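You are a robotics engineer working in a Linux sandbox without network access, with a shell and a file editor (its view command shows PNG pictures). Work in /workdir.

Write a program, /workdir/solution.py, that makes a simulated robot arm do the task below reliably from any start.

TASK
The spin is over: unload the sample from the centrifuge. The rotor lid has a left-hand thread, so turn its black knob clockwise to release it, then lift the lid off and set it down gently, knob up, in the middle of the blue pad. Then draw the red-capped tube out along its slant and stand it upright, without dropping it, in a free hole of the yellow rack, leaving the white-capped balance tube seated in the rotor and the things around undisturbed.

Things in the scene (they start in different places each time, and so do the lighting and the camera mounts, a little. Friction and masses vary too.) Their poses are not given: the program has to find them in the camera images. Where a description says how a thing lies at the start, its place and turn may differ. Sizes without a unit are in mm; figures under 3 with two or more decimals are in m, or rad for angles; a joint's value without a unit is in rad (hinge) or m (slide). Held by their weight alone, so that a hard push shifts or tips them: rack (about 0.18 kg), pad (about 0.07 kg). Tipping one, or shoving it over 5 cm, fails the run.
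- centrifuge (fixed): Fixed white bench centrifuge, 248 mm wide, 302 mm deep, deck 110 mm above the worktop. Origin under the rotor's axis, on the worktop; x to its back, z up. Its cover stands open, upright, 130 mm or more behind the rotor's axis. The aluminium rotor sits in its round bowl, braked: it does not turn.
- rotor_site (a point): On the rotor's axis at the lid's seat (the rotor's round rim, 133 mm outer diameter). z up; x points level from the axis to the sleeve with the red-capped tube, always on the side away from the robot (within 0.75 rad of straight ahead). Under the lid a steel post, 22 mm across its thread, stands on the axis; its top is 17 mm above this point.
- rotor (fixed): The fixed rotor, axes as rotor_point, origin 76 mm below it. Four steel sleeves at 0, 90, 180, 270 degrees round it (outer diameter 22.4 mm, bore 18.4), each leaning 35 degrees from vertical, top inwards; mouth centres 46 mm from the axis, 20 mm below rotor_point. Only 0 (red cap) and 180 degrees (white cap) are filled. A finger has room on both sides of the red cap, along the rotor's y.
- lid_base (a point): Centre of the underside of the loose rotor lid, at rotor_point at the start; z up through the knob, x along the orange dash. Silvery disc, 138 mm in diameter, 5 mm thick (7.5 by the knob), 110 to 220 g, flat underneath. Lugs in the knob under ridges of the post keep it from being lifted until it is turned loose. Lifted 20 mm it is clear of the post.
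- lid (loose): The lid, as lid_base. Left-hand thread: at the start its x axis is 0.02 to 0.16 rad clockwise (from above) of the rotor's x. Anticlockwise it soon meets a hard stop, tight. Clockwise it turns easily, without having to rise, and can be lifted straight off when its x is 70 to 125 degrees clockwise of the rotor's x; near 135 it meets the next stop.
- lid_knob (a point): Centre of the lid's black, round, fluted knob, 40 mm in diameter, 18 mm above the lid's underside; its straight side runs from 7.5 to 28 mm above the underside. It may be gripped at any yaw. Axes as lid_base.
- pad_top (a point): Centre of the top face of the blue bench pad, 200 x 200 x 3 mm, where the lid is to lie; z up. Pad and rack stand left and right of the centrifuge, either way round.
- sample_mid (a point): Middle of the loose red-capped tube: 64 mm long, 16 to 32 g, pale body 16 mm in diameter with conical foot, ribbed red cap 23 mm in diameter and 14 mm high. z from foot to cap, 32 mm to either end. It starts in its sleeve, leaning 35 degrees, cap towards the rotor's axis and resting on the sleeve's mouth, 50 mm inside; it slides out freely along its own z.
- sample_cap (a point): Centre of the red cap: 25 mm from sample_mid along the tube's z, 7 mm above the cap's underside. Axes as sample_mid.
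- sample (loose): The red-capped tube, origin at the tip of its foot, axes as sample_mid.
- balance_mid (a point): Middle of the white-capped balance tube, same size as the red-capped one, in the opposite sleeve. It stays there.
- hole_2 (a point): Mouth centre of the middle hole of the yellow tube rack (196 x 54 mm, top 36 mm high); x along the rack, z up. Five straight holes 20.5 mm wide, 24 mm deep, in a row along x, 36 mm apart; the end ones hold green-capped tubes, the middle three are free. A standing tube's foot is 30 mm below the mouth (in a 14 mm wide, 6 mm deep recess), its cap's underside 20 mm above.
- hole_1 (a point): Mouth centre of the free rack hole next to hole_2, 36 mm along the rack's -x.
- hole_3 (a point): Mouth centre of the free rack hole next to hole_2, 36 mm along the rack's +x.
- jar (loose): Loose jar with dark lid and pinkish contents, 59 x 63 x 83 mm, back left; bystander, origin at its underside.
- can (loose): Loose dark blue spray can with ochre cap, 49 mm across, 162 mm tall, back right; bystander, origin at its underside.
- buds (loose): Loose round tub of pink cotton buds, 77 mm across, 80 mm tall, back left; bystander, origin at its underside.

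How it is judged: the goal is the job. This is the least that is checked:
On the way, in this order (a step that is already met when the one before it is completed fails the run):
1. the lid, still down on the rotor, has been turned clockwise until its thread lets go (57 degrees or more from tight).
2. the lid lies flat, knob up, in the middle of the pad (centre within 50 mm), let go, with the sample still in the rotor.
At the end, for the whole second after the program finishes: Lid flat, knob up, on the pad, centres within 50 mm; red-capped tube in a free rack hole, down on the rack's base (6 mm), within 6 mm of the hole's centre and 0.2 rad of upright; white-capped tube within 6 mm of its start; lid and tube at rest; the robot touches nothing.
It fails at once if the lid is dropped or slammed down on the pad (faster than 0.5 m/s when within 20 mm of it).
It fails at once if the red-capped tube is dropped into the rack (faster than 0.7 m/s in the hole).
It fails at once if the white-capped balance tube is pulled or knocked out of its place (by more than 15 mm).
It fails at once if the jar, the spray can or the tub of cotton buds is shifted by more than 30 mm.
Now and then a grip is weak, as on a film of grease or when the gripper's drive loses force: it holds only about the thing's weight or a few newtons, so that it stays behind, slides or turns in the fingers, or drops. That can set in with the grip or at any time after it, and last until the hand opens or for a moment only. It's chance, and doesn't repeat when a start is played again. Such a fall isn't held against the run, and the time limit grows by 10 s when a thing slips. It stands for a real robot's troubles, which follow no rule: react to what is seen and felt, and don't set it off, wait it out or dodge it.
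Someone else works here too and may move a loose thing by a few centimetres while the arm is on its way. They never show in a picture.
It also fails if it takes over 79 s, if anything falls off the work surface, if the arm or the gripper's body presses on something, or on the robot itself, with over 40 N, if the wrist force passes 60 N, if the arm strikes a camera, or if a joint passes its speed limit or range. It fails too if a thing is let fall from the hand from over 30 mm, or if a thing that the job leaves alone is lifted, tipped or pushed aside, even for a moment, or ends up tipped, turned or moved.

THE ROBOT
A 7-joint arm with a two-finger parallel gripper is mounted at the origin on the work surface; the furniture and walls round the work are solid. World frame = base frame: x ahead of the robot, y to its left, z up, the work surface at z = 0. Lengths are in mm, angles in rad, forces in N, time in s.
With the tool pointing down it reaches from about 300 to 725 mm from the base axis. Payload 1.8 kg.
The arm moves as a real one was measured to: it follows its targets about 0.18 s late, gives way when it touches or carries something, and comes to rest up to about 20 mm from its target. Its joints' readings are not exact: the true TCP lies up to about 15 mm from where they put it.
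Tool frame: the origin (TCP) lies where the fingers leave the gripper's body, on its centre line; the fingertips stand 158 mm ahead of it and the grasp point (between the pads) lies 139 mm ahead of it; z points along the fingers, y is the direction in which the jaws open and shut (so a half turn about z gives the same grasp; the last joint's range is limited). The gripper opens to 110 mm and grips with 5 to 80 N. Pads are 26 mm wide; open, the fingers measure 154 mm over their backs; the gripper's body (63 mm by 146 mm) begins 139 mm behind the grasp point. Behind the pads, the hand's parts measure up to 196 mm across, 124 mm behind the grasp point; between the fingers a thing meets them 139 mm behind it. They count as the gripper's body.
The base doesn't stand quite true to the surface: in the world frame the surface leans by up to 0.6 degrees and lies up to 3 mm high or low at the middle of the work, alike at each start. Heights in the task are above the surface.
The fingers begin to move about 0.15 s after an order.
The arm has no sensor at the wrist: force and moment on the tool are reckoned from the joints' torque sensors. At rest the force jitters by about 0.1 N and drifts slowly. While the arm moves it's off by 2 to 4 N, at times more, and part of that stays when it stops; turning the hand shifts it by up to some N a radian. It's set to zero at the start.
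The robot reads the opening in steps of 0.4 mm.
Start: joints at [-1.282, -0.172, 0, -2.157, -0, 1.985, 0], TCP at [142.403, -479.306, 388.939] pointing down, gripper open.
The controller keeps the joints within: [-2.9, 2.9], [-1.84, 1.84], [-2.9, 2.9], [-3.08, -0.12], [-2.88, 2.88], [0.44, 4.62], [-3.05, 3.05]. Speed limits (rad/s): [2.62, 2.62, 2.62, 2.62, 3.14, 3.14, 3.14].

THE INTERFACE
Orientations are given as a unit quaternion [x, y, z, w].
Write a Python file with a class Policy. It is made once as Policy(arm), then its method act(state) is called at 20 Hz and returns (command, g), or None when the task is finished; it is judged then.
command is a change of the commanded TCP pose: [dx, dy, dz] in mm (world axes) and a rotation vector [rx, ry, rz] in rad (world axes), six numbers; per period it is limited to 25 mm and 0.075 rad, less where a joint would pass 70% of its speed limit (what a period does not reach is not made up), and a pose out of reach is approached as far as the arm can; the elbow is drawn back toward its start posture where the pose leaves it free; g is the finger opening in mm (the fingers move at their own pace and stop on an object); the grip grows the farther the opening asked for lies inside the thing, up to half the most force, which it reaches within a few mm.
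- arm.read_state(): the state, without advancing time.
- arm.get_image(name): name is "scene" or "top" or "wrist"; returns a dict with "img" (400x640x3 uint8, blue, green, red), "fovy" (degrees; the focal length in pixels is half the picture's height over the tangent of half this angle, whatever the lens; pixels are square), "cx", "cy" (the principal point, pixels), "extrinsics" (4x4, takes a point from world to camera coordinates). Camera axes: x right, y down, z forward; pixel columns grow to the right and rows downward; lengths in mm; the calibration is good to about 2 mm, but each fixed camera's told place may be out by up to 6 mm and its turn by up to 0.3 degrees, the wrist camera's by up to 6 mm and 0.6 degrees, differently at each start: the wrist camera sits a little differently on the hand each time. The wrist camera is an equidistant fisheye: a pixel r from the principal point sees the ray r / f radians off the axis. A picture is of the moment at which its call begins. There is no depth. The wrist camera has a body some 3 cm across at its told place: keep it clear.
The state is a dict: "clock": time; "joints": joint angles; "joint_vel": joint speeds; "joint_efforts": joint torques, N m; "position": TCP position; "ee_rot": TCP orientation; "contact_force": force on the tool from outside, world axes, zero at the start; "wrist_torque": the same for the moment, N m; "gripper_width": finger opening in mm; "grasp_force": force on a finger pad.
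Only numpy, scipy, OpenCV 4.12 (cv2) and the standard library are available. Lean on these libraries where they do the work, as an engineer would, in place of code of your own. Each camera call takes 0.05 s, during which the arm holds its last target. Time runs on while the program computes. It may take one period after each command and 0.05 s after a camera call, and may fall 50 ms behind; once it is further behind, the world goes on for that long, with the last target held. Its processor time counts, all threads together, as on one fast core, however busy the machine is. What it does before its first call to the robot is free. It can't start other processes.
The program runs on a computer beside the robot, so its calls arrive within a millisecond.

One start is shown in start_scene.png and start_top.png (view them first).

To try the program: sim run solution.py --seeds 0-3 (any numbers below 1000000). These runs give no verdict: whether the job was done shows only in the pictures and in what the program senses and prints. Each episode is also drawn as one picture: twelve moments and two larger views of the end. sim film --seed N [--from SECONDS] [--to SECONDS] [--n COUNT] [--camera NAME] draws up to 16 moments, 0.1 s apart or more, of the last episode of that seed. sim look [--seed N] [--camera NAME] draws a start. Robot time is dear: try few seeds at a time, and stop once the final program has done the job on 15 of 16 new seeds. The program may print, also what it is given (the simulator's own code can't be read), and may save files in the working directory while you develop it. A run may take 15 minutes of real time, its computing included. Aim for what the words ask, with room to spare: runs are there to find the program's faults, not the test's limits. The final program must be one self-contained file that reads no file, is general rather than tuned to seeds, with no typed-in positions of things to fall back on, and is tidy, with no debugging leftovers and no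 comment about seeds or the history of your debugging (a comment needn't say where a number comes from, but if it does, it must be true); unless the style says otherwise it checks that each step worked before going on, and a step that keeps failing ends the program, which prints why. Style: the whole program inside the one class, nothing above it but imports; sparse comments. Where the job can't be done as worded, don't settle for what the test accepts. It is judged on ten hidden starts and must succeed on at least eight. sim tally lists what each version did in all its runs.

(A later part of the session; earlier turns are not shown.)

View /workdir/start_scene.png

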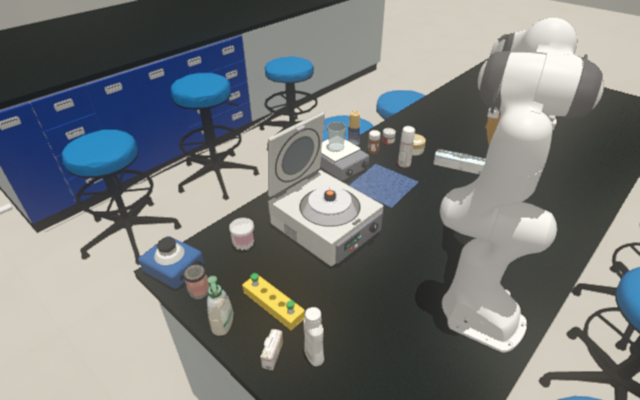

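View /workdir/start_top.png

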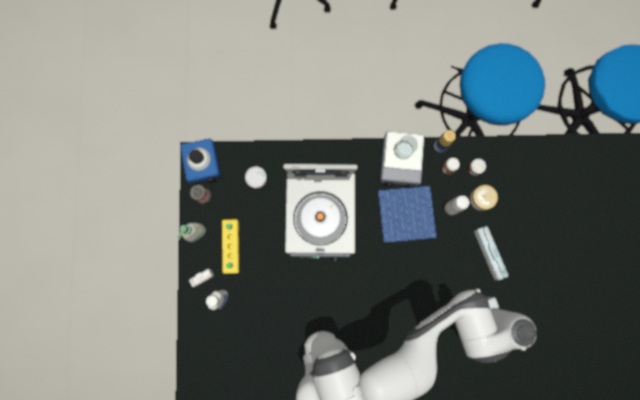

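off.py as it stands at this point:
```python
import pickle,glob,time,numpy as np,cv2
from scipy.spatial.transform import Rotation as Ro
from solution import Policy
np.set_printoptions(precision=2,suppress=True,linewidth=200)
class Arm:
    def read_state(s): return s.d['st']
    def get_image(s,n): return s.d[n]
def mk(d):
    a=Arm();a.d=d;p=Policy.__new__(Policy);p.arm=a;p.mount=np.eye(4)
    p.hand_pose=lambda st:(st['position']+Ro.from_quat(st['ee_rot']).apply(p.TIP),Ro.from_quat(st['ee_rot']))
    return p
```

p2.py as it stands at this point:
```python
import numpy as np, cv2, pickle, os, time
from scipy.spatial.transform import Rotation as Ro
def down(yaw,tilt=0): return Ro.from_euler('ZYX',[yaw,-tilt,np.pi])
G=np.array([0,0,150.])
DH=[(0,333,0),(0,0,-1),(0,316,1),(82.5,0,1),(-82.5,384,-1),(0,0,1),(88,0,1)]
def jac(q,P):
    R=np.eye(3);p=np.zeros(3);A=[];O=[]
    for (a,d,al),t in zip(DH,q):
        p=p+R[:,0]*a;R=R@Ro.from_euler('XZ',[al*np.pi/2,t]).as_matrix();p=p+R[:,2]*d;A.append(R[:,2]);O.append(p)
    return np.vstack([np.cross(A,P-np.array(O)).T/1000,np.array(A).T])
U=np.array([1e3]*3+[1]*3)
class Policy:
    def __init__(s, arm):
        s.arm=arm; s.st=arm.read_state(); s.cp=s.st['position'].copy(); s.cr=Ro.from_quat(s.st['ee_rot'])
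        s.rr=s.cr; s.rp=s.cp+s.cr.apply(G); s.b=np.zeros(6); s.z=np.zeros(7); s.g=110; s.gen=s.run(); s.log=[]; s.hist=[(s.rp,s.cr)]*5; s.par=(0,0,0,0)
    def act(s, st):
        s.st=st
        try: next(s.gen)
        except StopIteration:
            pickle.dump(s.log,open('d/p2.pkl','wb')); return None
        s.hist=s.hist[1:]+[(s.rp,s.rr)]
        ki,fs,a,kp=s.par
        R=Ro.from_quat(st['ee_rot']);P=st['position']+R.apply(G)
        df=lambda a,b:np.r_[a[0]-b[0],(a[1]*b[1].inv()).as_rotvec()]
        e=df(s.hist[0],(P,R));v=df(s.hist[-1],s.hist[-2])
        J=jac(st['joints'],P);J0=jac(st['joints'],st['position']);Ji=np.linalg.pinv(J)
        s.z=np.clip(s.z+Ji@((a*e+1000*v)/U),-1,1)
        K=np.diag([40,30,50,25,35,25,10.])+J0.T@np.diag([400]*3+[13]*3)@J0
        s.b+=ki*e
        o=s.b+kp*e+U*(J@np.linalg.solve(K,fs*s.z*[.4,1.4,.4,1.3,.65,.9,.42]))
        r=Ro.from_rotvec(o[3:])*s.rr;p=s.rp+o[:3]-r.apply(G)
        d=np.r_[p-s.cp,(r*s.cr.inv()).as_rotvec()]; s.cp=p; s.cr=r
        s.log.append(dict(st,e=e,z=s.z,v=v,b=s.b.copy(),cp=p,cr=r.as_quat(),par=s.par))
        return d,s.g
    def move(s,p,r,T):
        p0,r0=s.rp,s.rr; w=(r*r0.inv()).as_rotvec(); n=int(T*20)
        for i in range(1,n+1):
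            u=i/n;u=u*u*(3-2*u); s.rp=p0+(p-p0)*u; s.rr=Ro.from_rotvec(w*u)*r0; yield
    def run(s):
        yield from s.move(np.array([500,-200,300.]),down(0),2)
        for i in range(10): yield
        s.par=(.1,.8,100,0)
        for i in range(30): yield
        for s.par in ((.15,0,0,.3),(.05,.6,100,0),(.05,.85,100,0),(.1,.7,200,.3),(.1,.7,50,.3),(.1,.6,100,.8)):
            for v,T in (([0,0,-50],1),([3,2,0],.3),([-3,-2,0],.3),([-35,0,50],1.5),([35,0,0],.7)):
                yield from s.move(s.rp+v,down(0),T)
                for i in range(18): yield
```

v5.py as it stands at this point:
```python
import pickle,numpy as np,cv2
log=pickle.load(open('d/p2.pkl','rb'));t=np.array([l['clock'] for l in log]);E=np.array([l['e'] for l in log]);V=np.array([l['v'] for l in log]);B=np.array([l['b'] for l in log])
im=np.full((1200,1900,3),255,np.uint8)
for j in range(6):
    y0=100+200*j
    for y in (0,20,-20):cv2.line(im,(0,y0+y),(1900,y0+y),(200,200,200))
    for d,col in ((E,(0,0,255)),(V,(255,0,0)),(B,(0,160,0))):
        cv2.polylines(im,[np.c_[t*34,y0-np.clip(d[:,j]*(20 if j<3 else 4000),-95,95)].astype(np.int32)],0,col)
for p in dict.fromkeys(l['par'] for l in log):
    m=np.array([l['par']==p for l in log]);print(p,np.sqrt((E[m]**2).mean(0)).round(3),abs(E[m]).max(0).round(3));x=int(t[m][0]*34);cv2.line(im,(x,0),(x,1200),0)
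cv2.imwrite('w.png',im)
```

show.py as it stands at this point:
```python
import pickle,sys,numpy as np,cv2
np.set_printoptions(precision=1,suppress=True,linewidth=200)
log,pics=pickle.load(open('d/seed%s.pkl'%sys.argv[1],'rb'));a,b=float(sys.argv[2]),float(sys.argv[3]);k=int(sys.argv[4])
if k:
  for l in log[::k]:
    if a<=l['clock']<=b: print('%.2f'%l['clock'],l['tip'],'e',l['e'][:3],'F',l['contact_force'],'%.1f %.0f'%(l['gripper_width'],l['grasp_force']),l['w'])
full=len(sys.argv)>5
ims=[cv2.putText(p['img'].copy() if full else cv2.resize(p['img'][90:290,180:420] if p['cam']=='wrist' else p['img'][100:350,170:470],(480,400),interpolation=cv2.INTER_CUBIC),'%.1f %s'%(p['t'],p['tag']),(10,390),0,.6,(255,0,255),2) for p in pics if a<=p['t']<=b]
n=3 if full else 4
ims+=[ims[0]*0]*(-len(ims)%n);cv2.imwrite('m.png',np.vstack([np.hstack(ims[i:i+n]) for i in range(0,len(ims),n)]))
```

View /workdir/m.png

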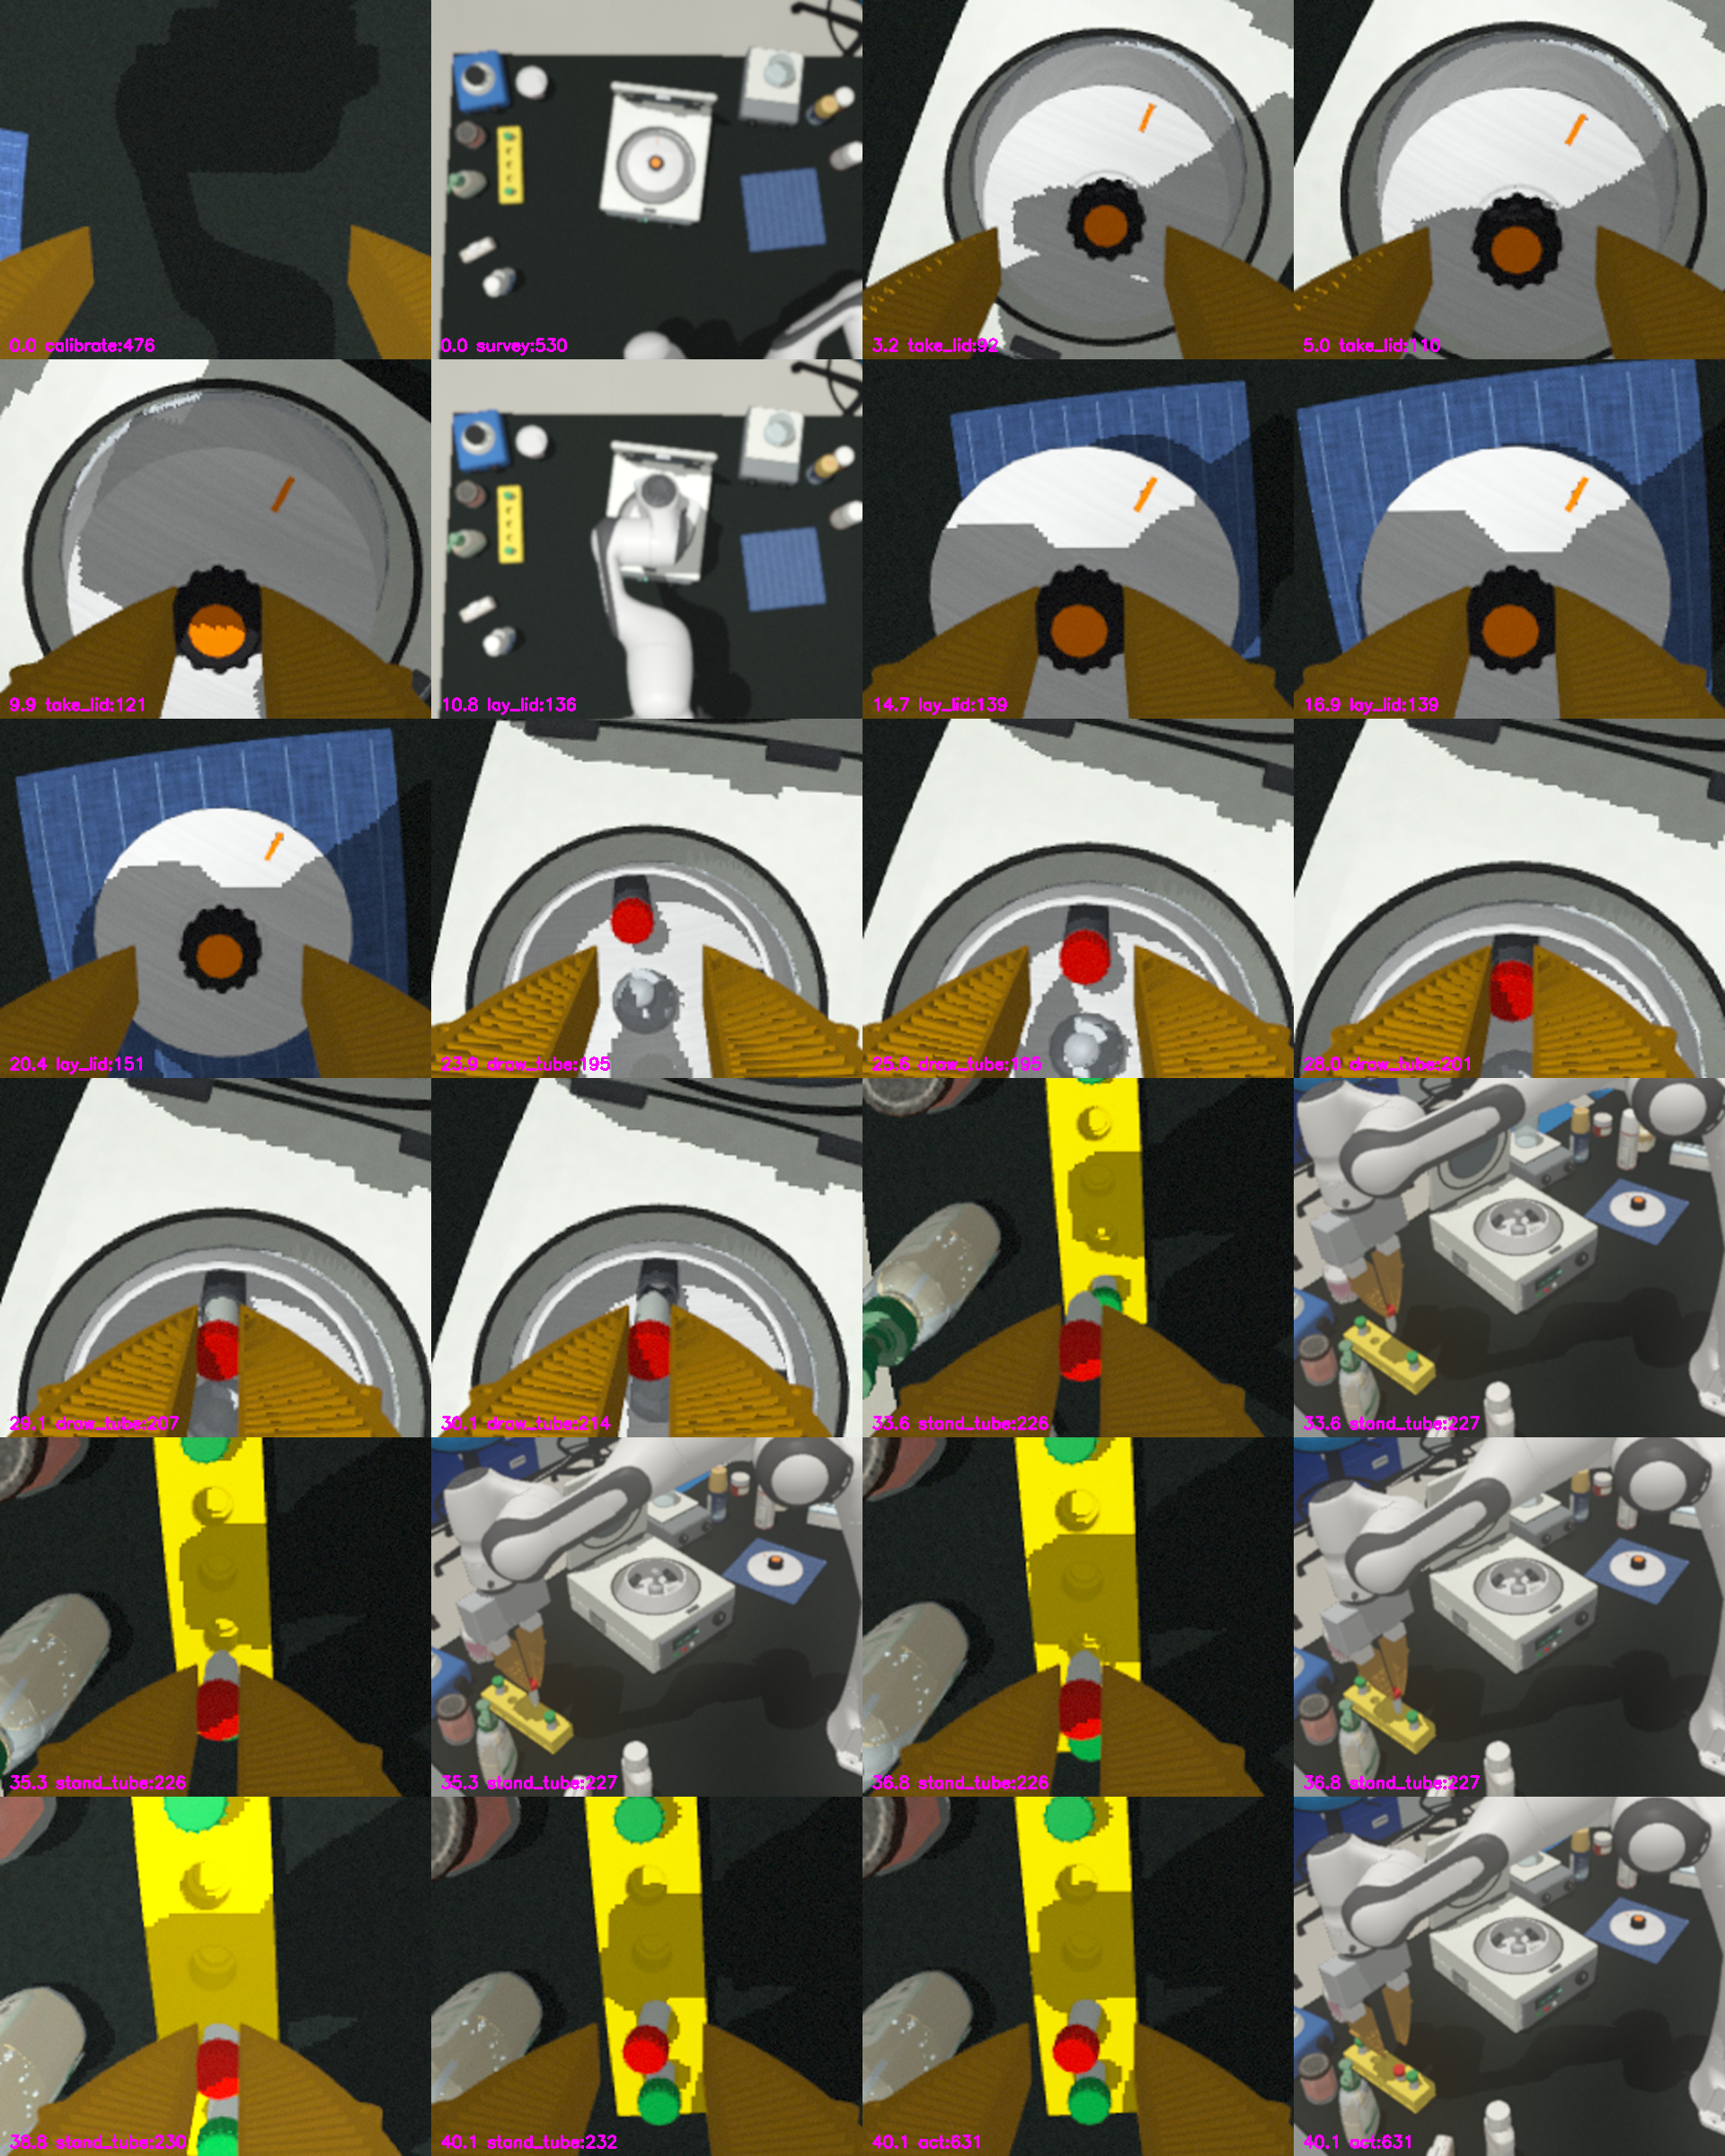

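```bash
cd /workdir; python3 - <<'E'
s=open('p2.py').read()
s=s.replace("ki,fs,a,kp=s.par","ki,fs,a,kp,ld,kd,ka=s.par").replace("s.par=(0,0,0,0)","s.par=(0,)*7;s.e0=np.zeros(6);s.v0=np.zeros(6);s.id=int(arm.get_image('top')['img'].sum())%1000").replace("s.par=(.1,.8,100,0)","s.par=(.1,.6,100,0,4,0,0)")
s=s.replace("s.z=np.clip(s.z+Ji@((a*e+1000*v)/U),-1,1)","de=e-s.e0;s.e0=e;dv=v-s.v0;s.v0=v\n        s.z=np.clip(s.z+Ji@((a*(e+ld*de)+1000*v)/U),-1,1)").replace("o=s.b+kp*e+","o=s.b+kp*e+kd*de+ka*dv+")
s=s.replace("u=u*u*(3-2*u)","u=u**3*(10-15*u+6*u*u)").replace("'d/p2.pkl'","'d/p2_%d.pkl'%s.id")
s=s[:s.index("        for s.par in")]+'''        for s.par in ((.09,.78,150,.35,0,0,0),(.09,.78,150,.35,5,0,0),(.06,.72,100,.2,6,1,2),(.06,.8,80,.2,10,0,3),(.08,.65,200,.3,5,1.5,3),(.04,.8,150,0,6,0,1.5)):
            for v,T in (([0,0,-50],.9),([3,2,0],.3),([-38,-2,50],1.5),([35,0,0],.8)):
                yield from s.move(s.rp+v,down(0),T)
                for i in range(20): yield
'''
open('p2.py','w').write(s)
E
sim run p2.py --seeds 0-1
cat > v5.py <<'E'
import pickle,numpy as np,cv2,glob
np.set_printoptions(precision=2,suppress=True)
im=np.full((1200,1900,3),255,np.uint8)
for k,f in enumerate(glob.glob('d/p2_*')):
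  log=pickle.load(open(f,'rb'));t=np.array([l['clock'] for l in log]);E=np.array([l['e'] for l in log])[:,:3];V=np.array([l['v'] for l in log]);B=np.array([l['b'] for l in log])
  rest=np.convolve(abs(V).sum(1),np.ones(6))[:len(V)]<1e-6
  for j in range(3):
    y0=100+200*j+600*k
    for y in (0,20,-20):cv2.line(im,(0,y0+y),(1900,y0+y),(200,200,200))
    for d,col in ((E,(0,0,255)),(V,(255,0,0)),(B,(0,160,0))):
        cv2.polylines(im,[np.c_[t*37,y0-np.clip(d[:,j]*20,-95,95)].astype(np.int32)],0,col)
  for p in list(dict.fromkeys(l['par'] for l in log))[2:]:
    m=np.array([l['par']==p for l in log]);print(p,np.sqrt((E[m]**2).mean(0)),abs(E[m]).max(0),np.sqrt((E[m&rest]**2).mean(0)));x=int(t[m][0]*37);cv2.line(im,(x,0),(x,1200),0)
cv2.imwrite('w.png',im)
E
python3 v5.py
cat >> off.py <<'E'
def load(n):
    log,pics=pickle.load(open('d/seed%s.pkl'%n,'rb'))
    for v in pics: v['hsv']=cv2.cvtColor(v['img'],cv2.COLOR_BGR2HSV)
    return log,pics
def at(v):
    p=Policy.__new__(Policy);p.__dict__.update(v['mem']);return p
def draw(p,v,bodies,px=None,box=(220,70,160,240),z=3):
    x,y,w,h=box;im=cv2.resize(v['img'][y:y+h,x:x+w],None,fx=z,fy=z,interpolation=cv2.INTER_CUBIC)
    f=lambda u:np.int32(((u-(x,y)+.5)*z-.5).round())
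    for b in bodies: cv2.polylines(im,[cv2.convexHull(f(p.project(v,b)))],1,(255,0,255))
    if px is not None:
        for u in f(px): cv2.circle(im,tuple(map(int,u)),1,(255,128,0),-1)
    return im
def sheet(ims,n):
    ims=ims+[ims[0]*0]*(-len(ims)%n);cv2.imwrite('m.png',np.vstack([np.hstack(ims[i:i+n]) for i in range(0,len(ims),n)]))
E
cat > t5.py <<'E'
from off import *
ims=[]
for n in range(3):
    log,pics=load(n);print(n)
    for v in pics:
        p=at(v)
        if v['cam']=='wrist' and v['tag'][:5]=='stand':
            ok=p.see_rack(v);g=[]
            for b in p.blobs(v,((55,100,50),(85,255,255)),70,200):
                if np.linalg.norm(b['place']-p.rack[:3])<100:g.append(b['place'][:2])
            b=min(p.blobs(v,p.RED,v['tip'][2],100),key=lambda b:np.linalg.norm(b['place']-v['tip']));c,a=v['hand'].apply(p.in_hand);c=c+v['tip']
            x,q=p.fit(v,p.outline(v,b['mask']),lambda x:p.lathe(x,a,p.CAP),c,[40]*3)
            print(v['t'],ok,p.rack,'tip',v['tip'],g,'cap',x,v['hand'].inv().apply(x-v['tip']),p.in_hand[0])
            m=p.colour_mask(v,p.YELLOW)//255
            ims.append(draw(p,v,[p.lathe(c,a,p.CAP),p.lathe(c,a,p.BODY)]+[p.lathe(p.rack[:3]+k*np.array([np.cos(p.rack[3]),np.sin(p.rack[3]),0]),p.UP,[(10.25,0)]) for k in(-36,0,36)]+[p.block(p.rack,196,54,36)],None,(220,70,160,210)))
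sheet(ims,4)
E
python3 t5.py
```

View /workdir/w.png

View /workdir/m.png

```text
seed 0: ran (50.35 s)
  peaks (forces smoothed over 0.04 s; joint_speed as a share of its limit): {'wrist_N': 1.48, 'joint_speed': 0.21}
seed 1: ran (50.35 s)
  peaks (forces smoothed over 0.04 s; joint_speed as a share of its limit): {'wrist_N': 1.48, 'joint_speed': 0.21}
seed 0 drawn, picture: /workdir/pics/film_9_0.png
seed 1 drawn, picture: /workdir/pics/film_9_1.png
2 run
(0.09, 0.78, 150, 0.35, 0, 0, 0) [1.39 1.04 1.99] [4.23 2.48 5.81] [1.38 1.12 1.59]
(0.09, 0.78, 150, 0.35, 5, 0, 0) [1.36 0.8  1.43] [5.66 1.84 4.98] [0.46 0.8  0.6 ]
(0.06, 0.72, 100, 0.2, 6, 1, 2) [1.97 0.96 1.04] [6.08 2.06 3.53] [0.67 0.95 0.64]
(0.06, 0.8, 80, 0.2, 10, 0, 3) [1.71 0.89 0.96] [6.61 2.25 3.14] [0.65 0.86 0.68]
(0.08, 0.65, 200, 0.3, 5, 1.5, 3) [1.88 0.9  0.88] [5.93 1.92 2.92] [0.43 0.86 0.53]
(0.04, 0.8, 150, 0, 6, 0, 1.5) [1.94 1.15 1.22] [6.69 2.68 4.77] [0.69 1.17 0.6 ]
(0.09, 0.78, 150, 0.35, 0, 0, 0) [1.39 1.04 1.99] [4.23 2.48 5.81] [1.38 1.12 1.58]
(0.09, 0.78, 150, 0.35, 5, 0, 0) [1.36 0.8  1.42] [5.66 1.86 4.99] [0.47 0.8  0.59]
(0.06, 0.72, 100, 0.2, 6, 1, 2) [1.95 0.96 1.04] [6.06 2.08 3.53] [0.67 0.94 0.65]
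(0.06, 0.8, 80, 0.2, 10, 0, 3) [1.71 0.9  0.96] [6.62 2.25 3.15] [0.65 0.87 0.68]
(0.08, 0.65, 200, 0.3, 5, 1.5, 3) [1.88 0.91 0.88] [5.93 1.94 2.92] [0.43 0.88 0.53]
(0.04, 0.8, 150, 0, 6, 0, 1.5) [1.93 1.18 1.23] [6.68 2.81 4.78] [0.69 1.19 0.6 ]
0
33.65 True [535.14 386.71  41.5    0.05] tip [494.81 392.09 167.26] [array([606.24, 389.2 ])] cap [486.9  392.64 166.77] [-7.82 -0.53  1.3 ] [-4.18  0.28 -7.1 ]
35.3 True [534.04 387.22  41.06   0.05] tip [502.43 383.78 116.6 ] [array([605.05, 390.  ])] cap [494.03 384.29 115.31] [-8.21 -0.48  2.2 ] [-4.18  0.28 -7.1 ]
36.75 True [533.65 387.53  40.86   0.05] tip [501.45 386.39  96.69] [array([604.63, 390.3 ])] cap [492.38 386.91  94.03] [-8.74 -0.56  3.6 ] [-4.18  0.28 -7.1 ]
38.75 True [532.79 387.95  41.16   0.05] tip [501.53 385.28  55.34] [array([603.82, 390.99]), array([464.23, 386.63])] cap [492.96 385.95  53.76] [-8.35 -0.67  2.5 ] [-4.18  0.28 -7.1 ]
40.15 True [533.98 387.44  38.36   0.05] tip [510.43 385.33 106.28] [array([604.83, 389.98]), array([464.35, 383.49])] cap [488.66 390.37  57.92] [-16.83  -4.79  50.32] [-4.18  0.28 -7.1 ]
1
36.1 False [537.44 391.55  36.     0.2 ] tip [507.51 383.92 168.76] [array([626.09, 388.85])] cap [499.42 384.62 166.77] [-7.86 -0.67  2.79] [-4.37 -0.03 -4.53]
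37.3 False [537.44 391.55  36.     0.2 ] tip [506.61 386.39 114.34] [array([625.08, 390.19])] cap [498.11 387.41 111.58] [-8.2  -1.05  3.56] [-4.37 -0.03 -4.53]
38.7 False [537.44 391.55  36.     0.2 ] tip [506.63 384.64  94.77] [array([626.01, 391.84])] cap [498.55 385.26  92.88] [-7.85 -0.62  2.7 ] [-4.37 -0.03 -4.53]
39.55 False [537.44 391.55  36.     0.2 ] tip [505.03 383.66  86.9 ] [] cap [493.58 386.81  79.07] [-10.58  -3.13   8.98] [-4.37 -0.03 -4.53]
Traceback (most recent call last):
  File "/workdir/t5.py", line 11, in <module>
    b=min(p.blobs(v,p.RED,v['tip'][2],100),key=lambda b:np.linalg.norm(b['place']-v['tip']));c,a=v['hand'].apply(p.in_hand);c=c+v['tip']
ValueError: min() iterable argument is empty
```

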